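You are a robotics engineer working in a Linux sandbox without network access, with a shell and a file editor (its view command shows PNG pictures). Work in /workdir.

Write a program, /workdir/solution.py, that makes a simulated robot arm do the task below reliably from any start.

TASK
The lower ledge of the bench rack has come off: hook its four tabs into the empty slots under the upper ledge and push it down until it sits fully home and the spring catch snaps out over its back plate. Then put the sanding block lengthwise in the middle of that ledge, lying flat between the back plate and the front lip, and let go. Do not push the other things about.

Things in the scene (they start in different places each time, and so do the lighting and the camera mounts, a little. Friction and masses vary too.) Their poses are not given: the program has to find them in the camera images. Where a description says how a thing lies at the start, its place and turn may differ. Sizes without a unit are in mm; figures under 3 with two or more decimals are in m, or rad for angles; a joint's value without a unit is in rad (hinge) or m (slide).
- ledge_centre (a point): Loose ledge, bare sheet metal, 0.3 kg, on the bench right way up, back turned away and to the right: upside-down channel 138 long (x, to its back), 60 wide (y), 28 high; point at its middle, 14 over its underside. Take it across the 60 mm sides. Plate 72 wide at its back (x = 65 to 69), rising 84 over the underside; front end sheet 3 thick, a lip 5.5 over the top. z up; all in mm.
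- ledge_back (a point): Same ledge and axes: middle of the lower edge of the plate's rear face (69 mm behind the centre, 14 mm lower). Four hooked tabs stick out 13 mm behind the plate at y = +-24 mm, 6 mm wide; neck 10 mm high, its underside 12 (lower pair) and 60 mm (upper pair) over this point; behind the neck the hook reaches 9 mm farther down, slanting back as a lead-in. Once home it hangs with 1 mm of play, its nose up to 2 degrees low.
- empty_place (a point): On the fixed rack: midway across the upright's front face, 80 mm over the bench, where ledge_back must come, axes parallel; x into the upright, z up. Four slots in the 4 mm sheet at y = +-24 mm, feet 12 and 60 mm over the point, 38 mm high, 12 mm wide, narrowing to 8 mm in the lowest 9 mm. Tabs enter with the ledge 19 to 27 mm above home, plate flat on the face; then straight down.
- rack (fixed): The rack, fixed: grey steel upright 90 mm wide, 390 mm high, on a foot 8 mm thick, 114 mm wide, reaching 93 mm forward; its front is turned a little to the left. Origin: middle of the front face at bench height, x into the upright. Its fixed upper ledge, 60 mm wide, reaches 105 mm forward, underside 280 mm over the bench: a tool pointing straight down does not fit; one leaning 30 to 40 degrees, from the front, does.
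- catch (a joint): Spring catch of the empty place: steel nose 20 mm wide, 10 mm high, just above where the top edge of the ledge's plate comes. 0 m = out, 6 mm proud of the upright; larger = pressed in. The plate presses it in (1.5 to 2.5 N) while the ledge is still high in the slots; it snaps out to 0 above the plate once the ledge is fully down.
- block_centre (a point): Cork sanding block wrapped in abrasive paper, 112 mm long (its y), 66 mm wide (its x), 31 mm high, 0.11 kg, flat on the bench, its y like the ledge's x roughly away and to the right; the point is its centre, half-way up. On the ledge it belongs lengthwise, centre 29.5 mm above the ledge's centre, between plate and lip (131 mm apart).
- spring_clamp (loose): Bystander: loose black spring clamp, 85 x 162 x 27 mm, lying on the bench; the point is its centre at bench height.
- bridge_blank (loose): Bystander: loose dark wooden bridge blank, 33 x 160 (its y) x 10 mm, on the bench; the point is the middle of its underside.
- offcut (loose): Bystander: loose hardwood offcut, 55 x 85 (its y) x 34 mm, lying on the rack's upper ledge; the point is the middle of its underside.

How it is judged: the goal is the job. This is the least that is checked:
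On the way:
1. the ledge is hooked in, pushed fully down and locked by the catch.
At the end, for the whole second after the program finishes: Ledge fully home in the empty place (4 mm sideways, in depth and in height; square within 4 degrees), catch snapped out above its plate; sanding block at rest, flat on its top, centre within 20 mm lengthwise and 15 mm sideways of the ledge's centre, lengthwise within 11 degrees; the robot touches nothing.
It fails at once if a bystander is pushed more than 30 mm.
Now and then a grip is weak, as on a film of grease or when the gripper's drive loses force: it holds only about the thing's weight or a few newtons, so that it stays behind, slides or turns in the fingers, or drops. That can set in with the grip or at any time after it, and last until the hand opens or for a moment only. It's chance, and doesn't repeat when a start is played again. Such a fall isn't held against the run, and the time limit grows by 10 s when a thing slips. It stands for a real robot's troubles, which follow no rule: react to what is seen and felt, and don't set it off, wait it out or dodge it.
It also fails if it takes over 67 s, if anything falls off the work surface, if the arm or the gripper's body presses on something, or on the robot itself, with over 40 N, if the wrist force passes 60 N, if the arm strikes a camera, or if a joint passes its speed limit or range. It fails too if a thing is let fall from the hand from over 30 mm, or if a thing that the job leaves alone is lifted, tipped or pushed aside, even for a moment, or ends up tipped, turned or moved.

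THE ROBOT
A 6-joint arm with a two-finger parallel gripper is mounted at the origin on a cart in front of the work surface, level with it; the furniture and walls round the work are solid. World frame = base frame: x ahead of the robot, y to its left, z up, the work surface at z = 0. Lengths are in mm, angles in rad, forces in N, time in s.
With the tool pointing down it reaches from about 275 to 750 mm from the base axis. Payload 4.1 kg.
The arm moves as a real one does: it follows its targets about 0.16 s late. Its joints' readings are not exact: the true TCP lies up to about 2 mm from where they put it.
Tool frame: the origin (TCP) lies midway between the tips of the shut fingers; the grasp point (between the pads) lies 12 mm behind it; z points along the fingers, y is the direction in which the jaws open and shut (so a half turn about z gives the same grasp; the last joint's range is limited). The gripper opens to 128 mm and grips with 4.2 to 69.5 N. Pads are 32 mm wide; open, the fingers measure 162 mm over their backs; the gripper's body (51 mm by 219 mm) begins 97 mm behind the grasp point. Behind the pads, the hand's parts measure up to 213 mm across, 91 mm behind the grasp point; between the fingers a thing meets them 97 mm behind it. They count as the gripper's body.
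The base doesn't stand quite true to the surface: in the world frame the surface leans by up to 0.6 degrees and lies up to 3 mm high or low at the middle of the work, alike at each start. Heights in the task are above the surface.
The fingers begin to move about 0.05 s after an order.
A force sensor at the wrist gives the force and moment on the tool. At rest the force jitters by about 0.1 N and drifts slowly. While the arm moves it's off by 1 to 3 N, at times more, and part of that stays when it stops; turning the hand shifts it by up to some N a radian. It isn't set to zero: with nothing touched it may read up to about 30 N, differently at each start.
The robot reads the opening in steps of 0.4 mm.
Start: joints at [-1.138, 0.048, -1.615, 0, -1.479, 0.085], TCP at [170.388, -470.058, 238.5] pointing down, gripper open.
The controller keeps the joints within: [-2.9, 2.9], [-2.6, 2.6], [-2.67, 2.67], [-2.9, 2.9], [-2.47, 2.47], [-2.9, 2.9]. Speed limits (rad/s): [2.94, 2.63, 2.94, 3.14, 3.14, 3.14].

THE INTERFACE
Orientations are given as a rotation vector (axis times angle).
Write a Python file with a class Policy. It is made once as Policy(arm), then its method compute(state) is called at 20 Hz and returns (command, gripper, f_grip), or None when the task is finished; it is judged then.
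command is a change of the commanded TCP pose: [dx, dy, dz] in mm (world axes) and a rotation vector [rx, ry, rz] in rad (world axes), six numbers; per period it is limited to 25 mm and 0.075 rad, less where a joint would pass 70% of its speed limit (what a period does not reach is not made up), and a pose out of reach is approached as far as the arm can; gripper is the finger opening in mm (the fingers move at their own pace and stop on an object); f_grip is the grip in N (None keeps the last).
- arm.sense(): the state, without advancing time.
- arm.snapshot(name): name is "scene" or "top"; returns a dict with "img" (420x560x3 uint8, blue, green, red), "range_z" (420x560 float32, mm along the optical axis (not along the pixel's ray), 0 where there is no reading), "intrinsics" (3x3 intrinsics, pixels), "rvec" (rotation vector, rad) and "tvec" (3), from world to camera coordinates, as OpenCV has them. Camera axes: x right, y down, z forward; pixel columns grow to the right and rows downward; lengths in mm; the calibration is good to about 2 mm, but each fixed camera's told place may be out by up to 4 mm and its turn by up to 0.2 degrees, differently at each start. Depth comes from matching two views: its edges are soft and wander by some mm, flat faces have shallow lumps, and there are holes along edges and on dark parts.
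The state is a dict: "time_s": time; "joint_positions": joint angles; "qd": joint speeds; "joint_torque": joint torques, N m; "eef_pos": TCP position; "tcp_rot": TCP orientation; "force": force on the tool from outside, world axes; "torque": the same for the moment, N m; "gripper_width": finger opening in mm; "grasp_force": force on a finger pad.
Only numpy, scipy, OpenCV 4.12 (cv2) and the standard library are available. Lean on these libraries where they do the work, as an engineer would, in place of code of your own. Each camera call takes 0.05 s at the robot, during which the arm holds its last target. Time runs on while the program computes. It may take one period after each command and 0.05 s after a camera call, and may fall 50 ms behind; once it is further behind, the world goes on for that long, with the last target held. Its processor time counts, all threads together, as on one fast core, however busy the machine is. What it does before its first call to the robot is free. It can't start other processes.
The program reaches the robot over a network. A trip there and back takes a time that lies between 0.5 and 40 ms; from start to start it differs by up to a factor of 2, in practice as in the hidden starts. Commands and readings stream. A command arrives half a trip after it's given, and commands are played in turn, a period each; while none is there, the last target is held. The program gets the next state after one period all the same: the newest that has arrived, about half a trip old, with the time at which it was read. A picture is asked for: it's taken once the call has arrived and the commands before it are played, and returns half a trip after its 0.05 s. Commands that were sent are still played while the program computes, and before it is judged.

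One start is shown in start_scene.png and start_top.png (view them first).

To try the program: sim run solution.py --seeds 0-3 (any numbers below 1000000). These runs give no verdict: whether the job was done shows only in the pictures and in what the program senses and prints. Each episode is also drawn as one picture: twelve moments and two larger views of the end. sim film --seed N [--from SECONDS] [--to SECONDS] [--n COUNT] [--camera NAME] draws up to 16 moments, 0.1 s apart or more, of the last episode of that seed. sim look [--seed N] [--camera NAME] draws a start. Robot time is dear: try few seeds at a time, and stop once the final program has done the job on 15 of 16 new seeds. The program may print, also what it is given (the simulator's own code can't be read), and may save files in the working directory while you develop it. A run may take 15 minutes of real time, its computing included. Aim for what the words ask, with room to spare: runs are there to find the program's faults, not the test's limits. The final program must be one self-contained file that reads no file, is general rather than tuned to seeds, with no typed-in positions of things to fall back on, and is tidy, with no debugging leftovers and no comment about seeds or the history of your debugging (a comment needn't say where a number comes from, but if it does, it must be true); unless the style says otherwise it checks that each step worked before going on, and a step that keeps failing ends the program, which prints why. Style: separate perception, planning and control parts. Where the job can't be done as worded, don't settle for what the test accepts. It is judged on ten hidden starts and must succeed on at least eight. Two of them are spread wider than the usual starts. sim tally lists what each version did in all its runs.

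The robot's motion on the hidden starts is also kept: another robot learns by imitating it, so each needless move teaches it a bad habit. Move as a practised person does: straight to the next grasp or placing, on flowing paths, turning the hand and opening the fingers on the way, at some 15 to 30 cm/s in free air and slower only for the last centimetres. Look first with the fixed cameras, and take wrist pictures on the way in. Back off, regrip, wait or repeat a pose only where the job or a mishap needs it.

```bash
cd /workdir; ls -la; sim --help; nproc; python3 -c "import numpy, scipy, cv2; print(numpy.__version__, scipy.__version__, cv2.__version__)"; python3 -c "import matplotlib; print(matplotlib.__version__)"
```

View /workdir/start_scene.png

View /workdir/start_top.png

```text
total 688
drwxr-xr-x  3 agent agent   4096 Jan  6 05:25 .
drwxr-xr-x 23 root  root    4096 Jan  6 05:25 ..
drwxr-xr-x  2 agent agent   4096 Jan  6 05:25 pics
-rw-r--r--  1 agent agent 352289 Jan  1  1970 start_scene.png
-rw-r--r--  1 agent agent 335684 Jan  1  1970 start_top.png
usage: sim [-h] {run,look,film,tally} ...

positional arguments:
  {run,look,film,tally}

options:
  -h, --help            show this help message and exit
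4
2.3.5 1.16.1 4.12.0
Traceback (most recent call last):
  File "<string>", line 1, in <module>
    import matplotlib; print(matplotlib.__version__)
    ^^^^^^^^^^^^^^^^^
ModuleNotFoundError: No module named 'matplotlib'
```

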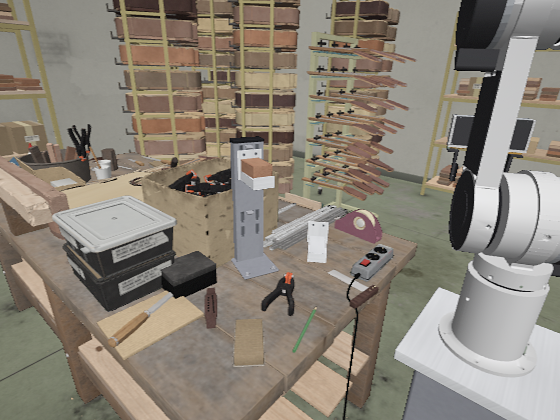

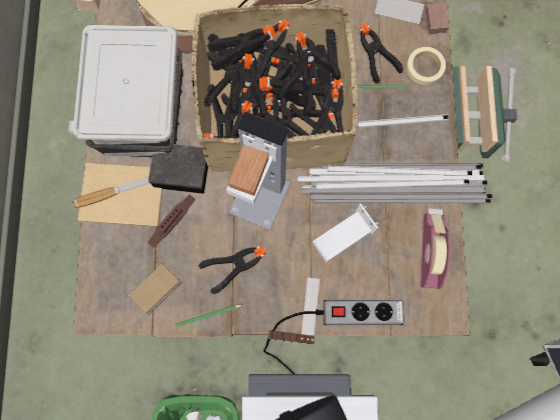

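```bash
cd /workdir; for c in run look film tally; do sim $c --help; done; ls pics; cat > cap.py <<'E'
import numpy as np, pickle, time
class Policy:
    def __init__(s, arm):
        s.arm=arm
    def compute(s, st):
        d={'st':st}
        for n in ('scene','top'):
            d[n]=s.arm.snapshot(n)
        d['scene2']=s.arm.snapshot('scene'); d['top2']=s.arm.snapshot('top')
        import os
        os.makedirs('caps',exist_ok=True)
        k=len(os.listdir('caps'))
        pickle.dump(d,open('caps/c%d_%d.pkl'%(k,int(time.time()*1000)%100000),'wb'))
        print(k,st, [x for x in dir(s.arm) if x[0]!='_'])
        return None
E
time sim run cap.py --seeds 0; ls caps pics
```

```text
usage: sim run [-h] [--seeds SEEDS] [--film] program

positional arguments:
  program

options:
  -h, --help     show this help message and exit
  --seeds SEEDS
  --film
usage: sim look [-h] [--seed SEED] [--camera CAMERA]

options:
  -h, --help       show this help message and exit
  --seed SEED
  --camera CAMERA
usage: sim film [-h] [--seed SEED] [--from START] [--to STOP] [--n N]
                [--camera CAMERA]

options:
  -h, --help       show this help message and exit
  --seed SEED
  --from START
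  --to STOP
  --n N
  --camera CAMERA
usage: sim tally [-h] [program]

positional arguments:
  program

options:
  -h, --help  show this help message and exit
seed 0: ran (1.58 s)
  peaks (forces smoothed over 0.04 s; joint_speed as a share of its limit): {'wrist_N': 0.03, 'joint_speed': 0.0}
  printed:
    0 {'time_s': 0.0, 'joint_positions': array([-1.13811282e+00,  4.85670007e-02, -1.61448507e+00,  9.09696506e-05,
           -1.47894544e+00,  8.48594489e-02]), 'qd': array([ 1.21755734e-03, -6.88387125e-04, -2.64743975e-03, -1.18838310e-03,
           -1.82459732e-03, -6.36805598e-05]), 'joint_torque': array([-1.57221515e-01, -3.27940442e+01,  3.21551503e+01, -1.44220062e+00,
            3.49733948e-02,  5.52859203e-03]), 'eef_pos': array([ 170.39744648, -470.00751489,  238.31908685]), 'tcp_rot': array([-2.57208443e+00,  1.80338996e+00,  4.78222490e-04]), 'force': array([  7.93751189,  15.35468069, -25.72539073]), 'torque': array([ 0.50804354, -0.02452972,  0.14267351]), 'grasp_force': 0.0, 'gripper_width': 128.39000000000001} ['MotionError', 'sense', 'snapshot']
1 run
caps:
c0_71859.pkl

pics:

real	0m5.048s
user	0m0.021s
sys	0m0.008s
```

```bash
cd /workdir; sed -i 's/print(k,st.*/print(k)/' cap.py; sim run cap.py --seeds 1-11 | grep -v peaks | tr '\n' ' '; ls -tr caps pics; sim look --seed 1; python3 - <<'E'
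import pickle,glob,numpy as np,cv2
np.set_printoptions(precision=3,suppress=True)
for f in sorted(glob.glob('caps/*'))[:3]:
    d=pickle.load(open(f,'rb'))
    for n in('scene','top'):
        s=d[n];R=cv2.Rodrigues(np.array(s['rvec'],float))[0]
        print(n,s['intrinsics'],-R.T@np.array(s['tvec']),R[2], s.keys())
E
```

```text
seed 1: ran (1.56 s)   printed:     2 seed 2: ran (1.57 s)   printed:     3 seed 3: ran (1.55 s)   printed:     1 seed 4: ran (1.57 s)   printed:     4 seed 5: ran (1.56 s)   printed:     5 seed 6: ran (1.56 s)   printed:     6 seed 7: ran (1.57 s)   printed:     7 seed 8: ran (1.56 s)   printed:     8 seed 9: ran (1.58 s)   printed:     9 seed 10: ran (1.58 s)   printed:     11 seed 11: ran (1.55 s)   printed:     10 11 run pics:

caps:
c0_71859.pkl
c1_83799.pkl
c2_83940.pkl
c3_84071.pkl
c4_84335.pkl
c5_88688.pkl
c6_88716.pkl
c7_88842.pkl
c8_89191.pkl
c9_92900.pkl
c10_93059.pkl
c11_93449.pkl
picture: /workdir/pics/look_1.png
scene [[334.481   0.    280.908]
 [  0.    334.481 213.522]
 [  0.      0.      1.   ]] [  2.486 750.002 562.348] [ 0.559 -0.726 -0.4  ] dict_keys(['img', 'range_z', 'intrinsics', 'rvec', 'tvec'])
top [[600.6     0.    280.948]
 [  0.    600.6   213.577]
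 [  0.      0.      1.   ]] [ 275.839   99.511 1475.479] [ 0.214  0.001 -0.977] dict_keys(['img', 'range_z', 'intrinsics', 'rvec', 'tvec'])
scene [[334.481   0.    280.908]
 [  0.    334.481 213.522]
 [  0.      0.      1.   ]] [ -9.941 773.145 584.801] [ 0.577 -0.705 -0.412] dict_keys(['img', 'range_z', 'intrinsics', 'rvec', 'tvec'])
top [[600.6     0.    280.948]
 [  0.    600.6   213.577]
 [  0.      0.      1.   ]] [ 255.692   85.687 1469.573] [ 0.23   0.004 -0.973] dict_keys(['img', 'range_z', 'intrinsics', 'rvec', 'tvec'])
scene [[334.481   0.    280.908]
 [  0.    334.481 213.522]
 [  0.      0.      1.   ]] [-10.649 769.345 561.758] [ 0.587 -0.709 -0.391] dict_keys(['img', 'range_z', 'intrinsics', 'rvec', 'tvec'])
top [[600.6     0.    280.948]
 [  0.    600.6   213.577]
 [  0.      0.      1.   ]] [ 266.005   84.506 1502.46 ] [ 0.206 -0.013 -0.978] dict_keys(['img', 'range_z', 'intrinsics', 'rvec', 'tvec'])
```

```bash
cd /workdir; cat > viz.py <<'E'
import pickle,glob,numpy as np,cv2
def load(k): return pickle.load(open(glob.glob('caps/c%d_*'%k)[0],'rb'))
def cloud(s):
    K=s['intrinsics'];z=s['range_z'];v,u=np.mgrid[:z.shape[0],:z.shape[1]]
    P=np.stack([(u-K[0,2])/K[0,0]*z,(v-K[1,2])/K[1,1]*z,z],-1)
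    R=cv2.Rodrigues(np.array(s['rvec'],float))[0]
    return (P-np.array(s['tvec']))@R
if __name__=='__main__':
    ims=[load(k)['top']['img'][100:350,80:480] for k in range(12)]
    cv2.imwrite('pics/a.png',cv2.resize(np.vstack([np.hstack(ims[i*3:i*3+3]) for i in range(4)]),None,fx=1.5,fy=1.5))
    ims=[load(k)['scene']['img'][120:400,120:440] for k in range(12)]
    cv2.imwrite('pics/b.png',cv2.resize(np.vstack([np.hstack(ims[i*4:i*4+4]) for i in range(3)]),None,fx=1.5,fy=1.5))
    d=load(0);o=[]
    for n,sl in(('top',np.s_[100:350,100:420]),('scene',np.s_[125:375,120:440])):
        P=cloud(d[n]);h=cv2.applyColorMap(np.clip((P[...,2]+10)*2.5,0,255).astype(np.uint8),cv2.COLORMAP_TURBO);h[d[n]['range_z']==0]=0
        o.append(np.hstack([d[n]['img'][sl],h[sl]]))
    cv2.imwrite('pics/c.png',cv2.resize(np.vstack(o),None,fx=3,fy=3,interpolation=cv2.INTER_NEAREST))
E
python3 viz.py
```

View /workdir/pics/a.png

View /workdir/pics/b.png

View /workdir/pics/c.png

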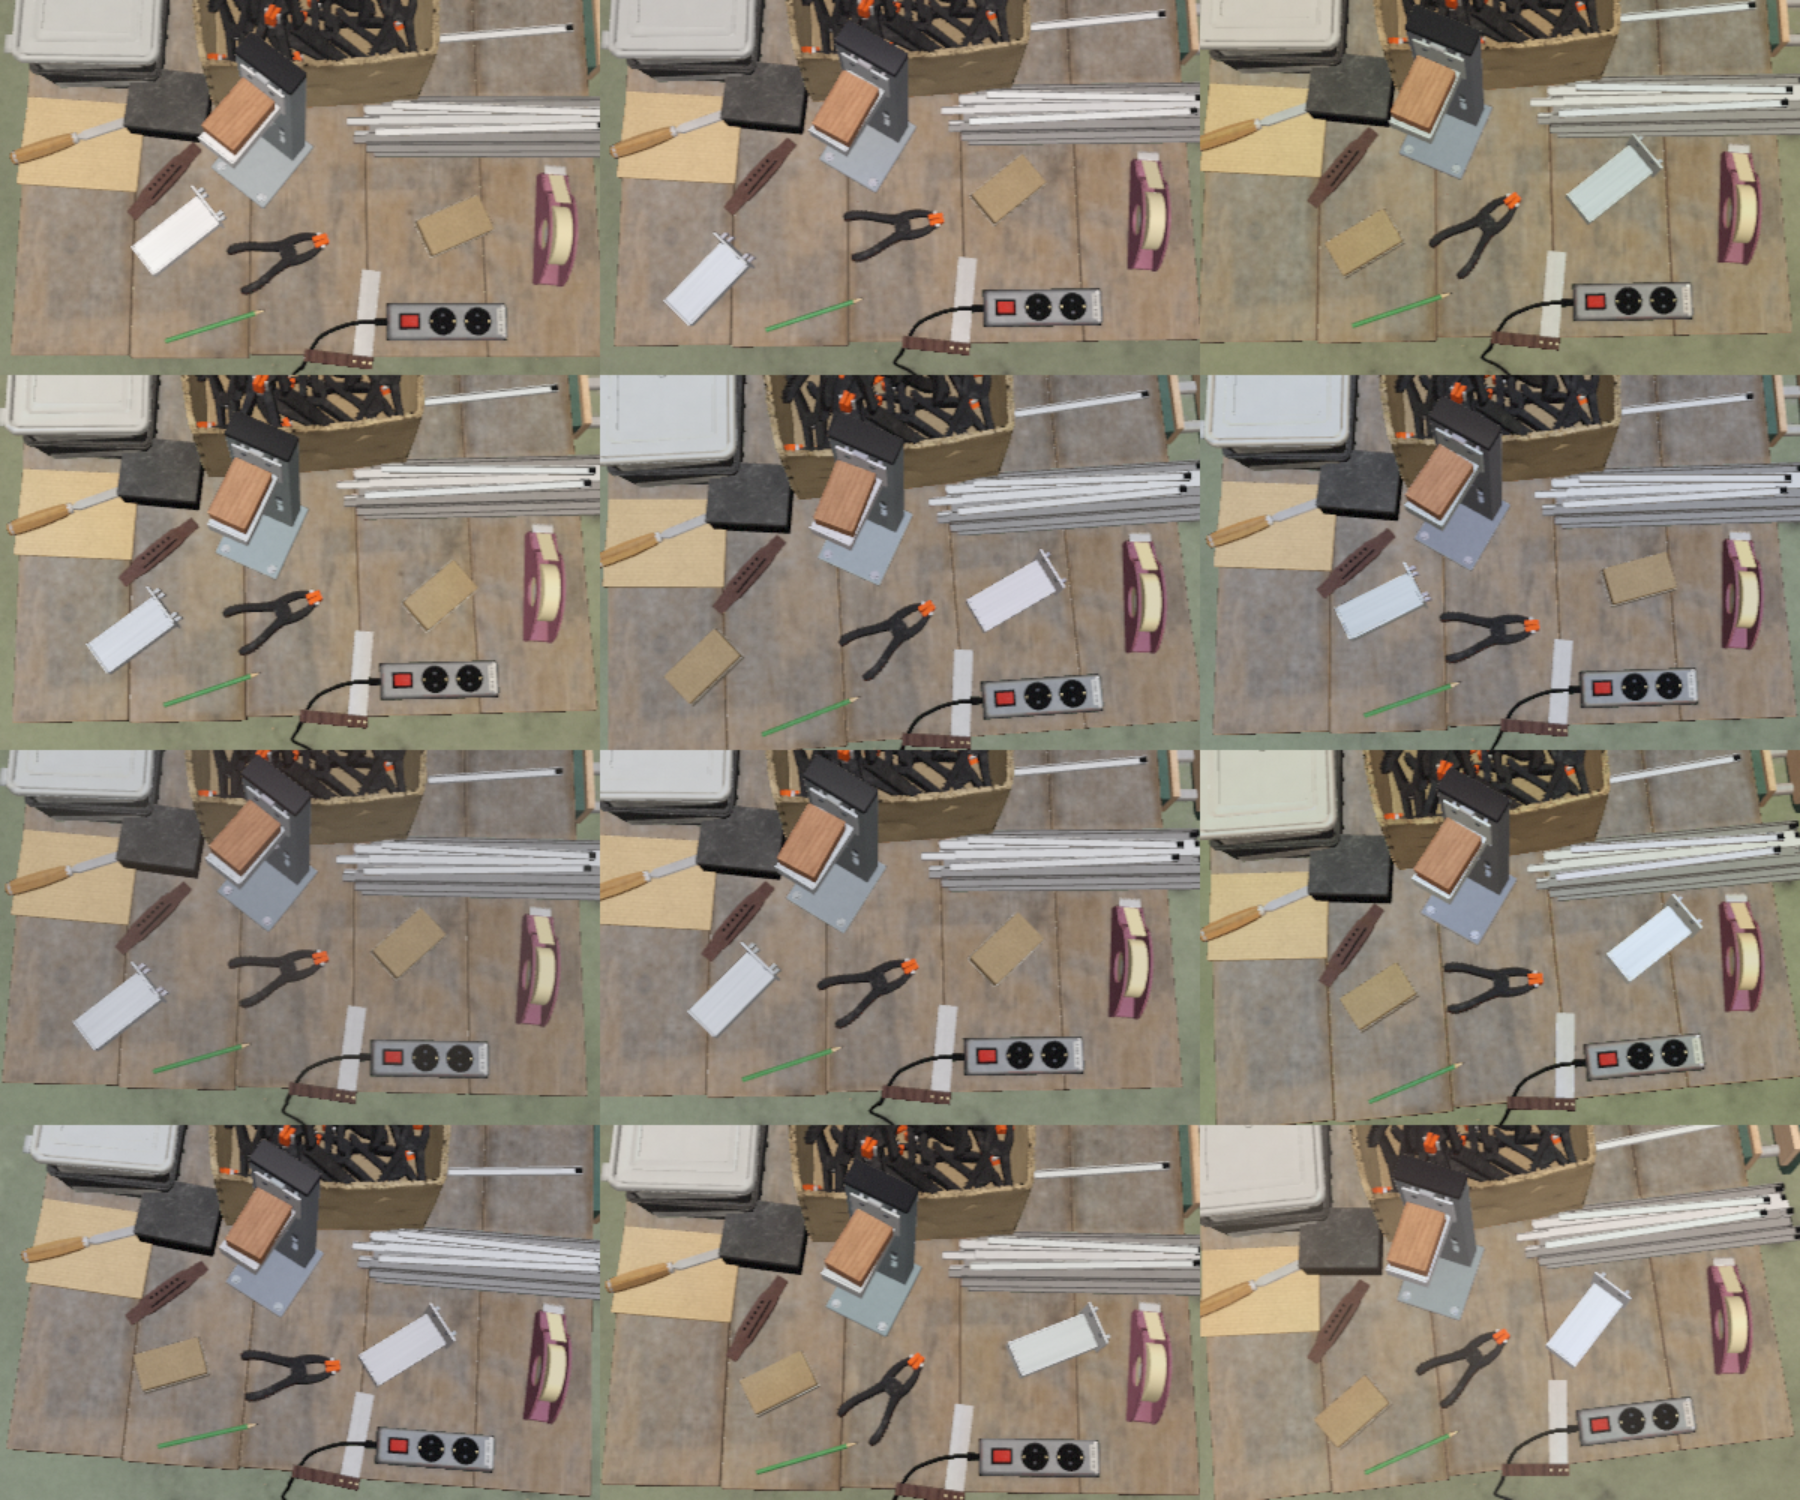

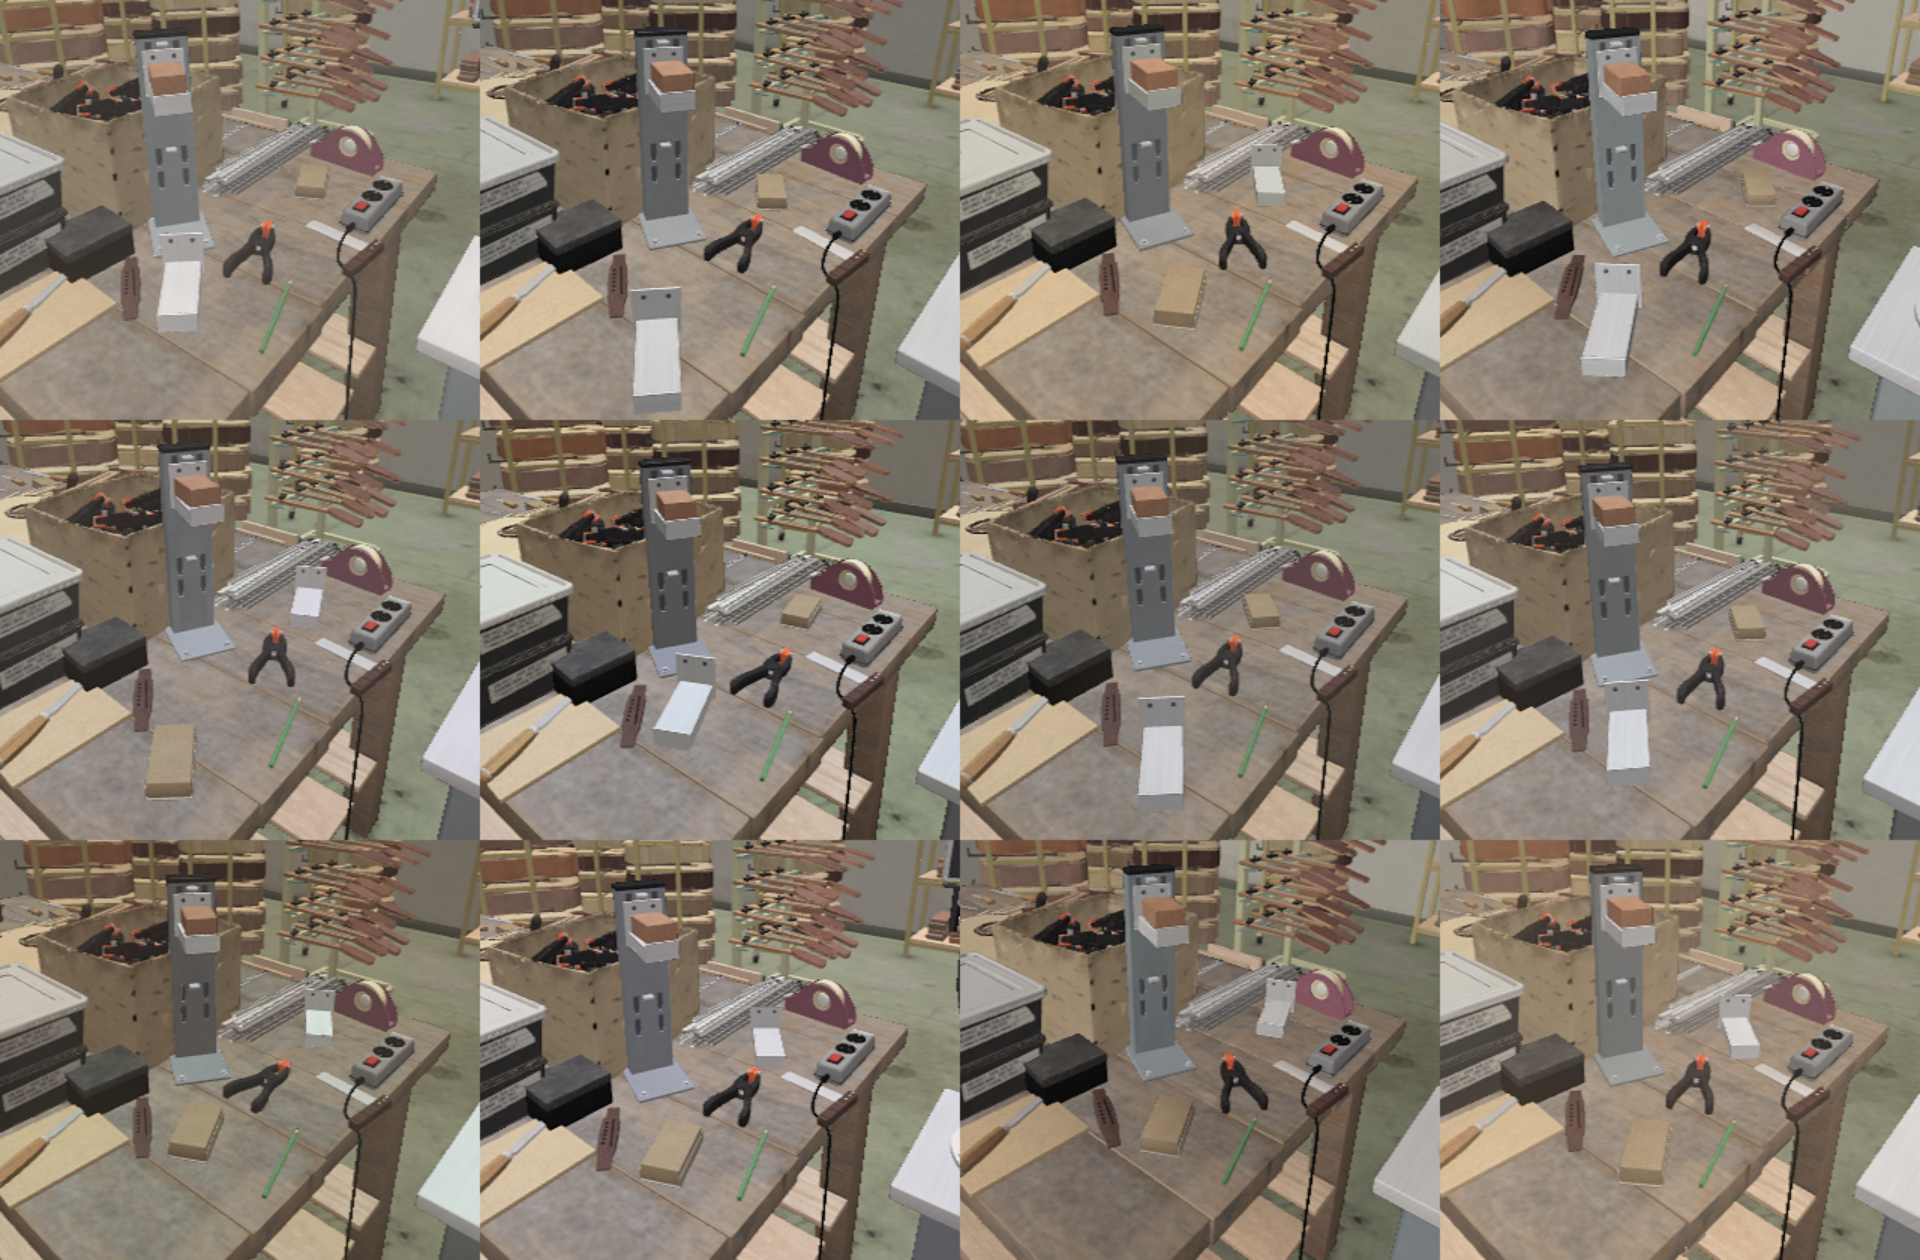

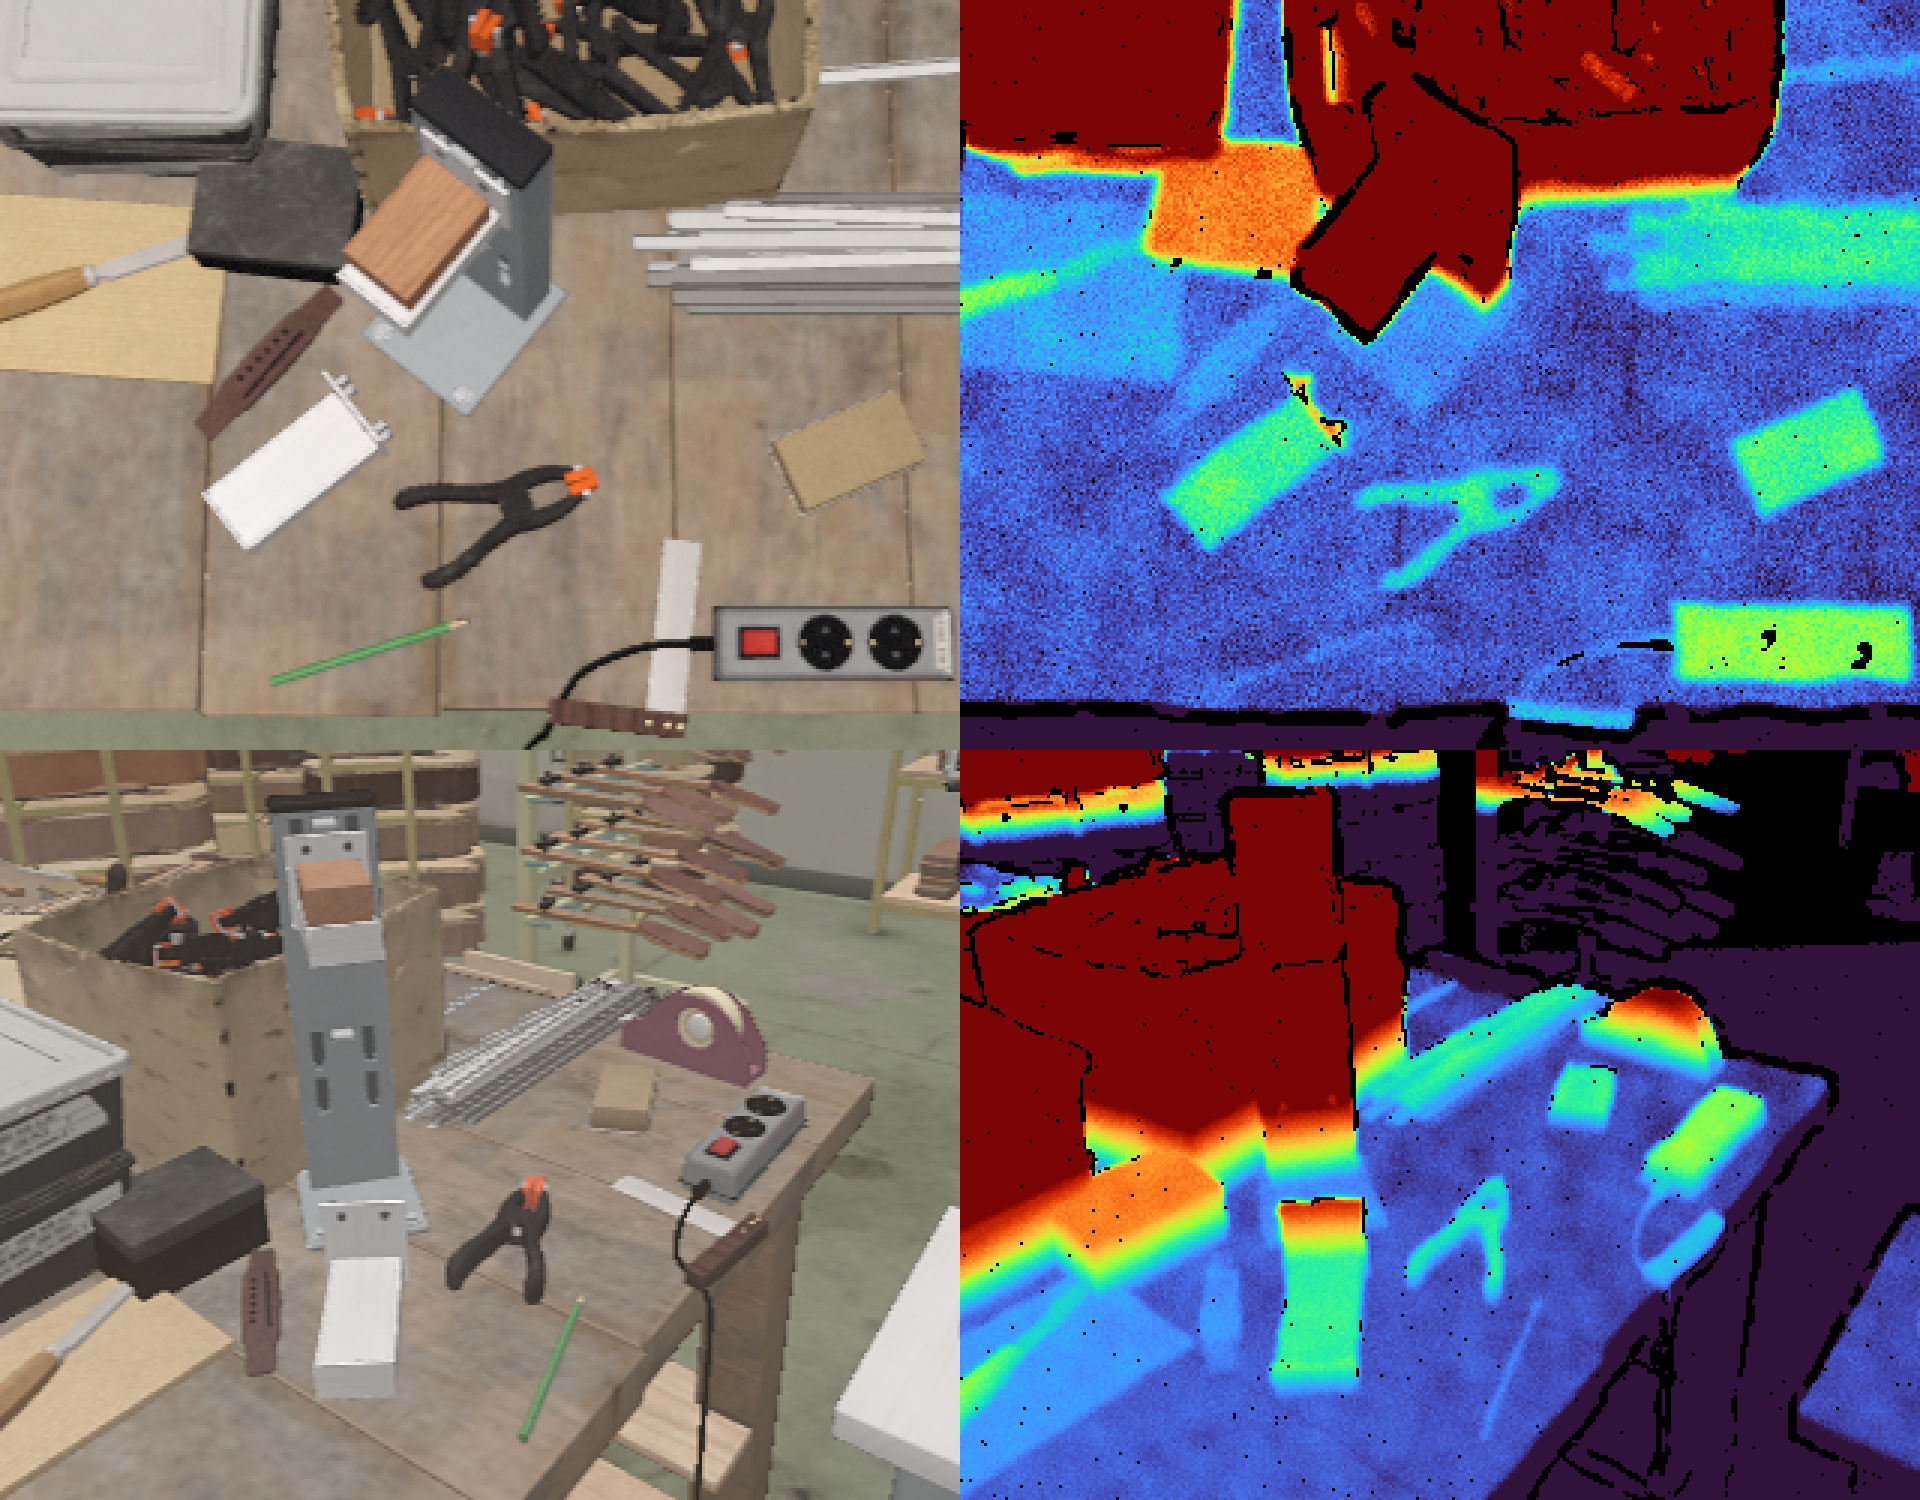

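```bash
cd /workdir; cat > t1.py <<'E'
from viz import *
np.set_printoptions(precision=3,suppress=True)
A={'top':[],'scene':[]}
for k in range(12):
    d=load(k);o=[]
    for n in('top','scene'):
        P=cloud(d[n])[d[n]['range_z']>0]
        P=P[(P[:,0]>300)&(P[:,0]<700)&(abs(P[:,1]-50)<450)&(abs(P[:,2])<15)]
        X=np.c_[(P[:,:2]-[500,50])/1000*17.45,np.ones(len(P))];m=np.ones(len(P),bool)
        for t in(8,5,4,4,4):
            c=np.linalg.lstsq(X[m],P[m,2],rcond=None)[0];r=P[:,2]-X@c;m=abs(r)<t
        o+=[c,r[m].std().round(2)];A[n].append(c)
    print(k,*o, np.std((d['top']['range_z']-d['top2']['range_z'])[250:290,150:180]), np.std(d['top']['img'].astype(float)-d['top2']['img']))
for n in A:print(n,np.mean(A[n],0),np.std(A[n],0))
d=load(3)
a=cv2.resize(d['scene']['img'][130:380,190:330],None,fx=6,fy=6,interpolation=cv2.INTER_NEAREST)
b=cv2.resize(d['top']['img'][110:310,120:310],None,fx=7.5,fy=7.5,interpolation=cv2.INTER_NEAREST)
cv2.imwrite('pics/a.png',np.hstack([a,b]))
E
python3 t1.py
```

View /workdir/pics/a.png

```text
0 [0.632 0.2   0.807] 2.15 [ 0.381  0.316 -0.757] 1.53 120.86992 1.6859055909782037
1 [0.521 0.054 2.145] 2.17 [0.464 0.056 3.078] 1.54 280.37787 1.7285623363518905
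2 [0.438 0.312 4.199] 2.16 [ 0.388  0.303 -1.938] 1.54 168.66083 1.7492900068477177
3 [0.662 0.392 0.563] 2.17 [ 0.773  0.437 -2.934] 1.65 154.74431 1.7244864591261926
4 [ 0.75   0.287 -1.263] 2.14 [0.372 0.045 3.973] 1.55 127.845474 1.743236671982097
5 [0.686 0.248 3.067] 2.17 [0.295 0.003 3.229] 1.5 130.35683 1.775391341265118
6 [0.834 0.185 2.207] 2.18 [0.575 0.25  1.473] 1.59 170.09882 1.7310021225990617
7 [0.639 0.149 2.907] 2.16 [ 0.398  0.211 -1.327] 1.52 131.48096 1.7512694656609764
8 [0.556 0.052 7.328] 2.15 [0.319 0.033 3.547] 1.52 153.95644 1.760318415110536
9 [0.605 0.117 2.725] 2.16 [ 0.466  0.205 -0.183] 1.53 136.48138 1.7847200724099654
10 [0.586 0.231 4.867] 2.16 [0.232 0.071 2.591] 1.54 140.62921 1.757665232724585
11 [0.696 0.39  0.403] 2.16 [0.477 0.306 2.17 ] 1.51 150.3207 1.5836761084351623
top [0.634 0.218 2.496] [0.1   0.11  2.193]
scene [0.428 0.186 1.077] [0.136 0.135 2.285]
```

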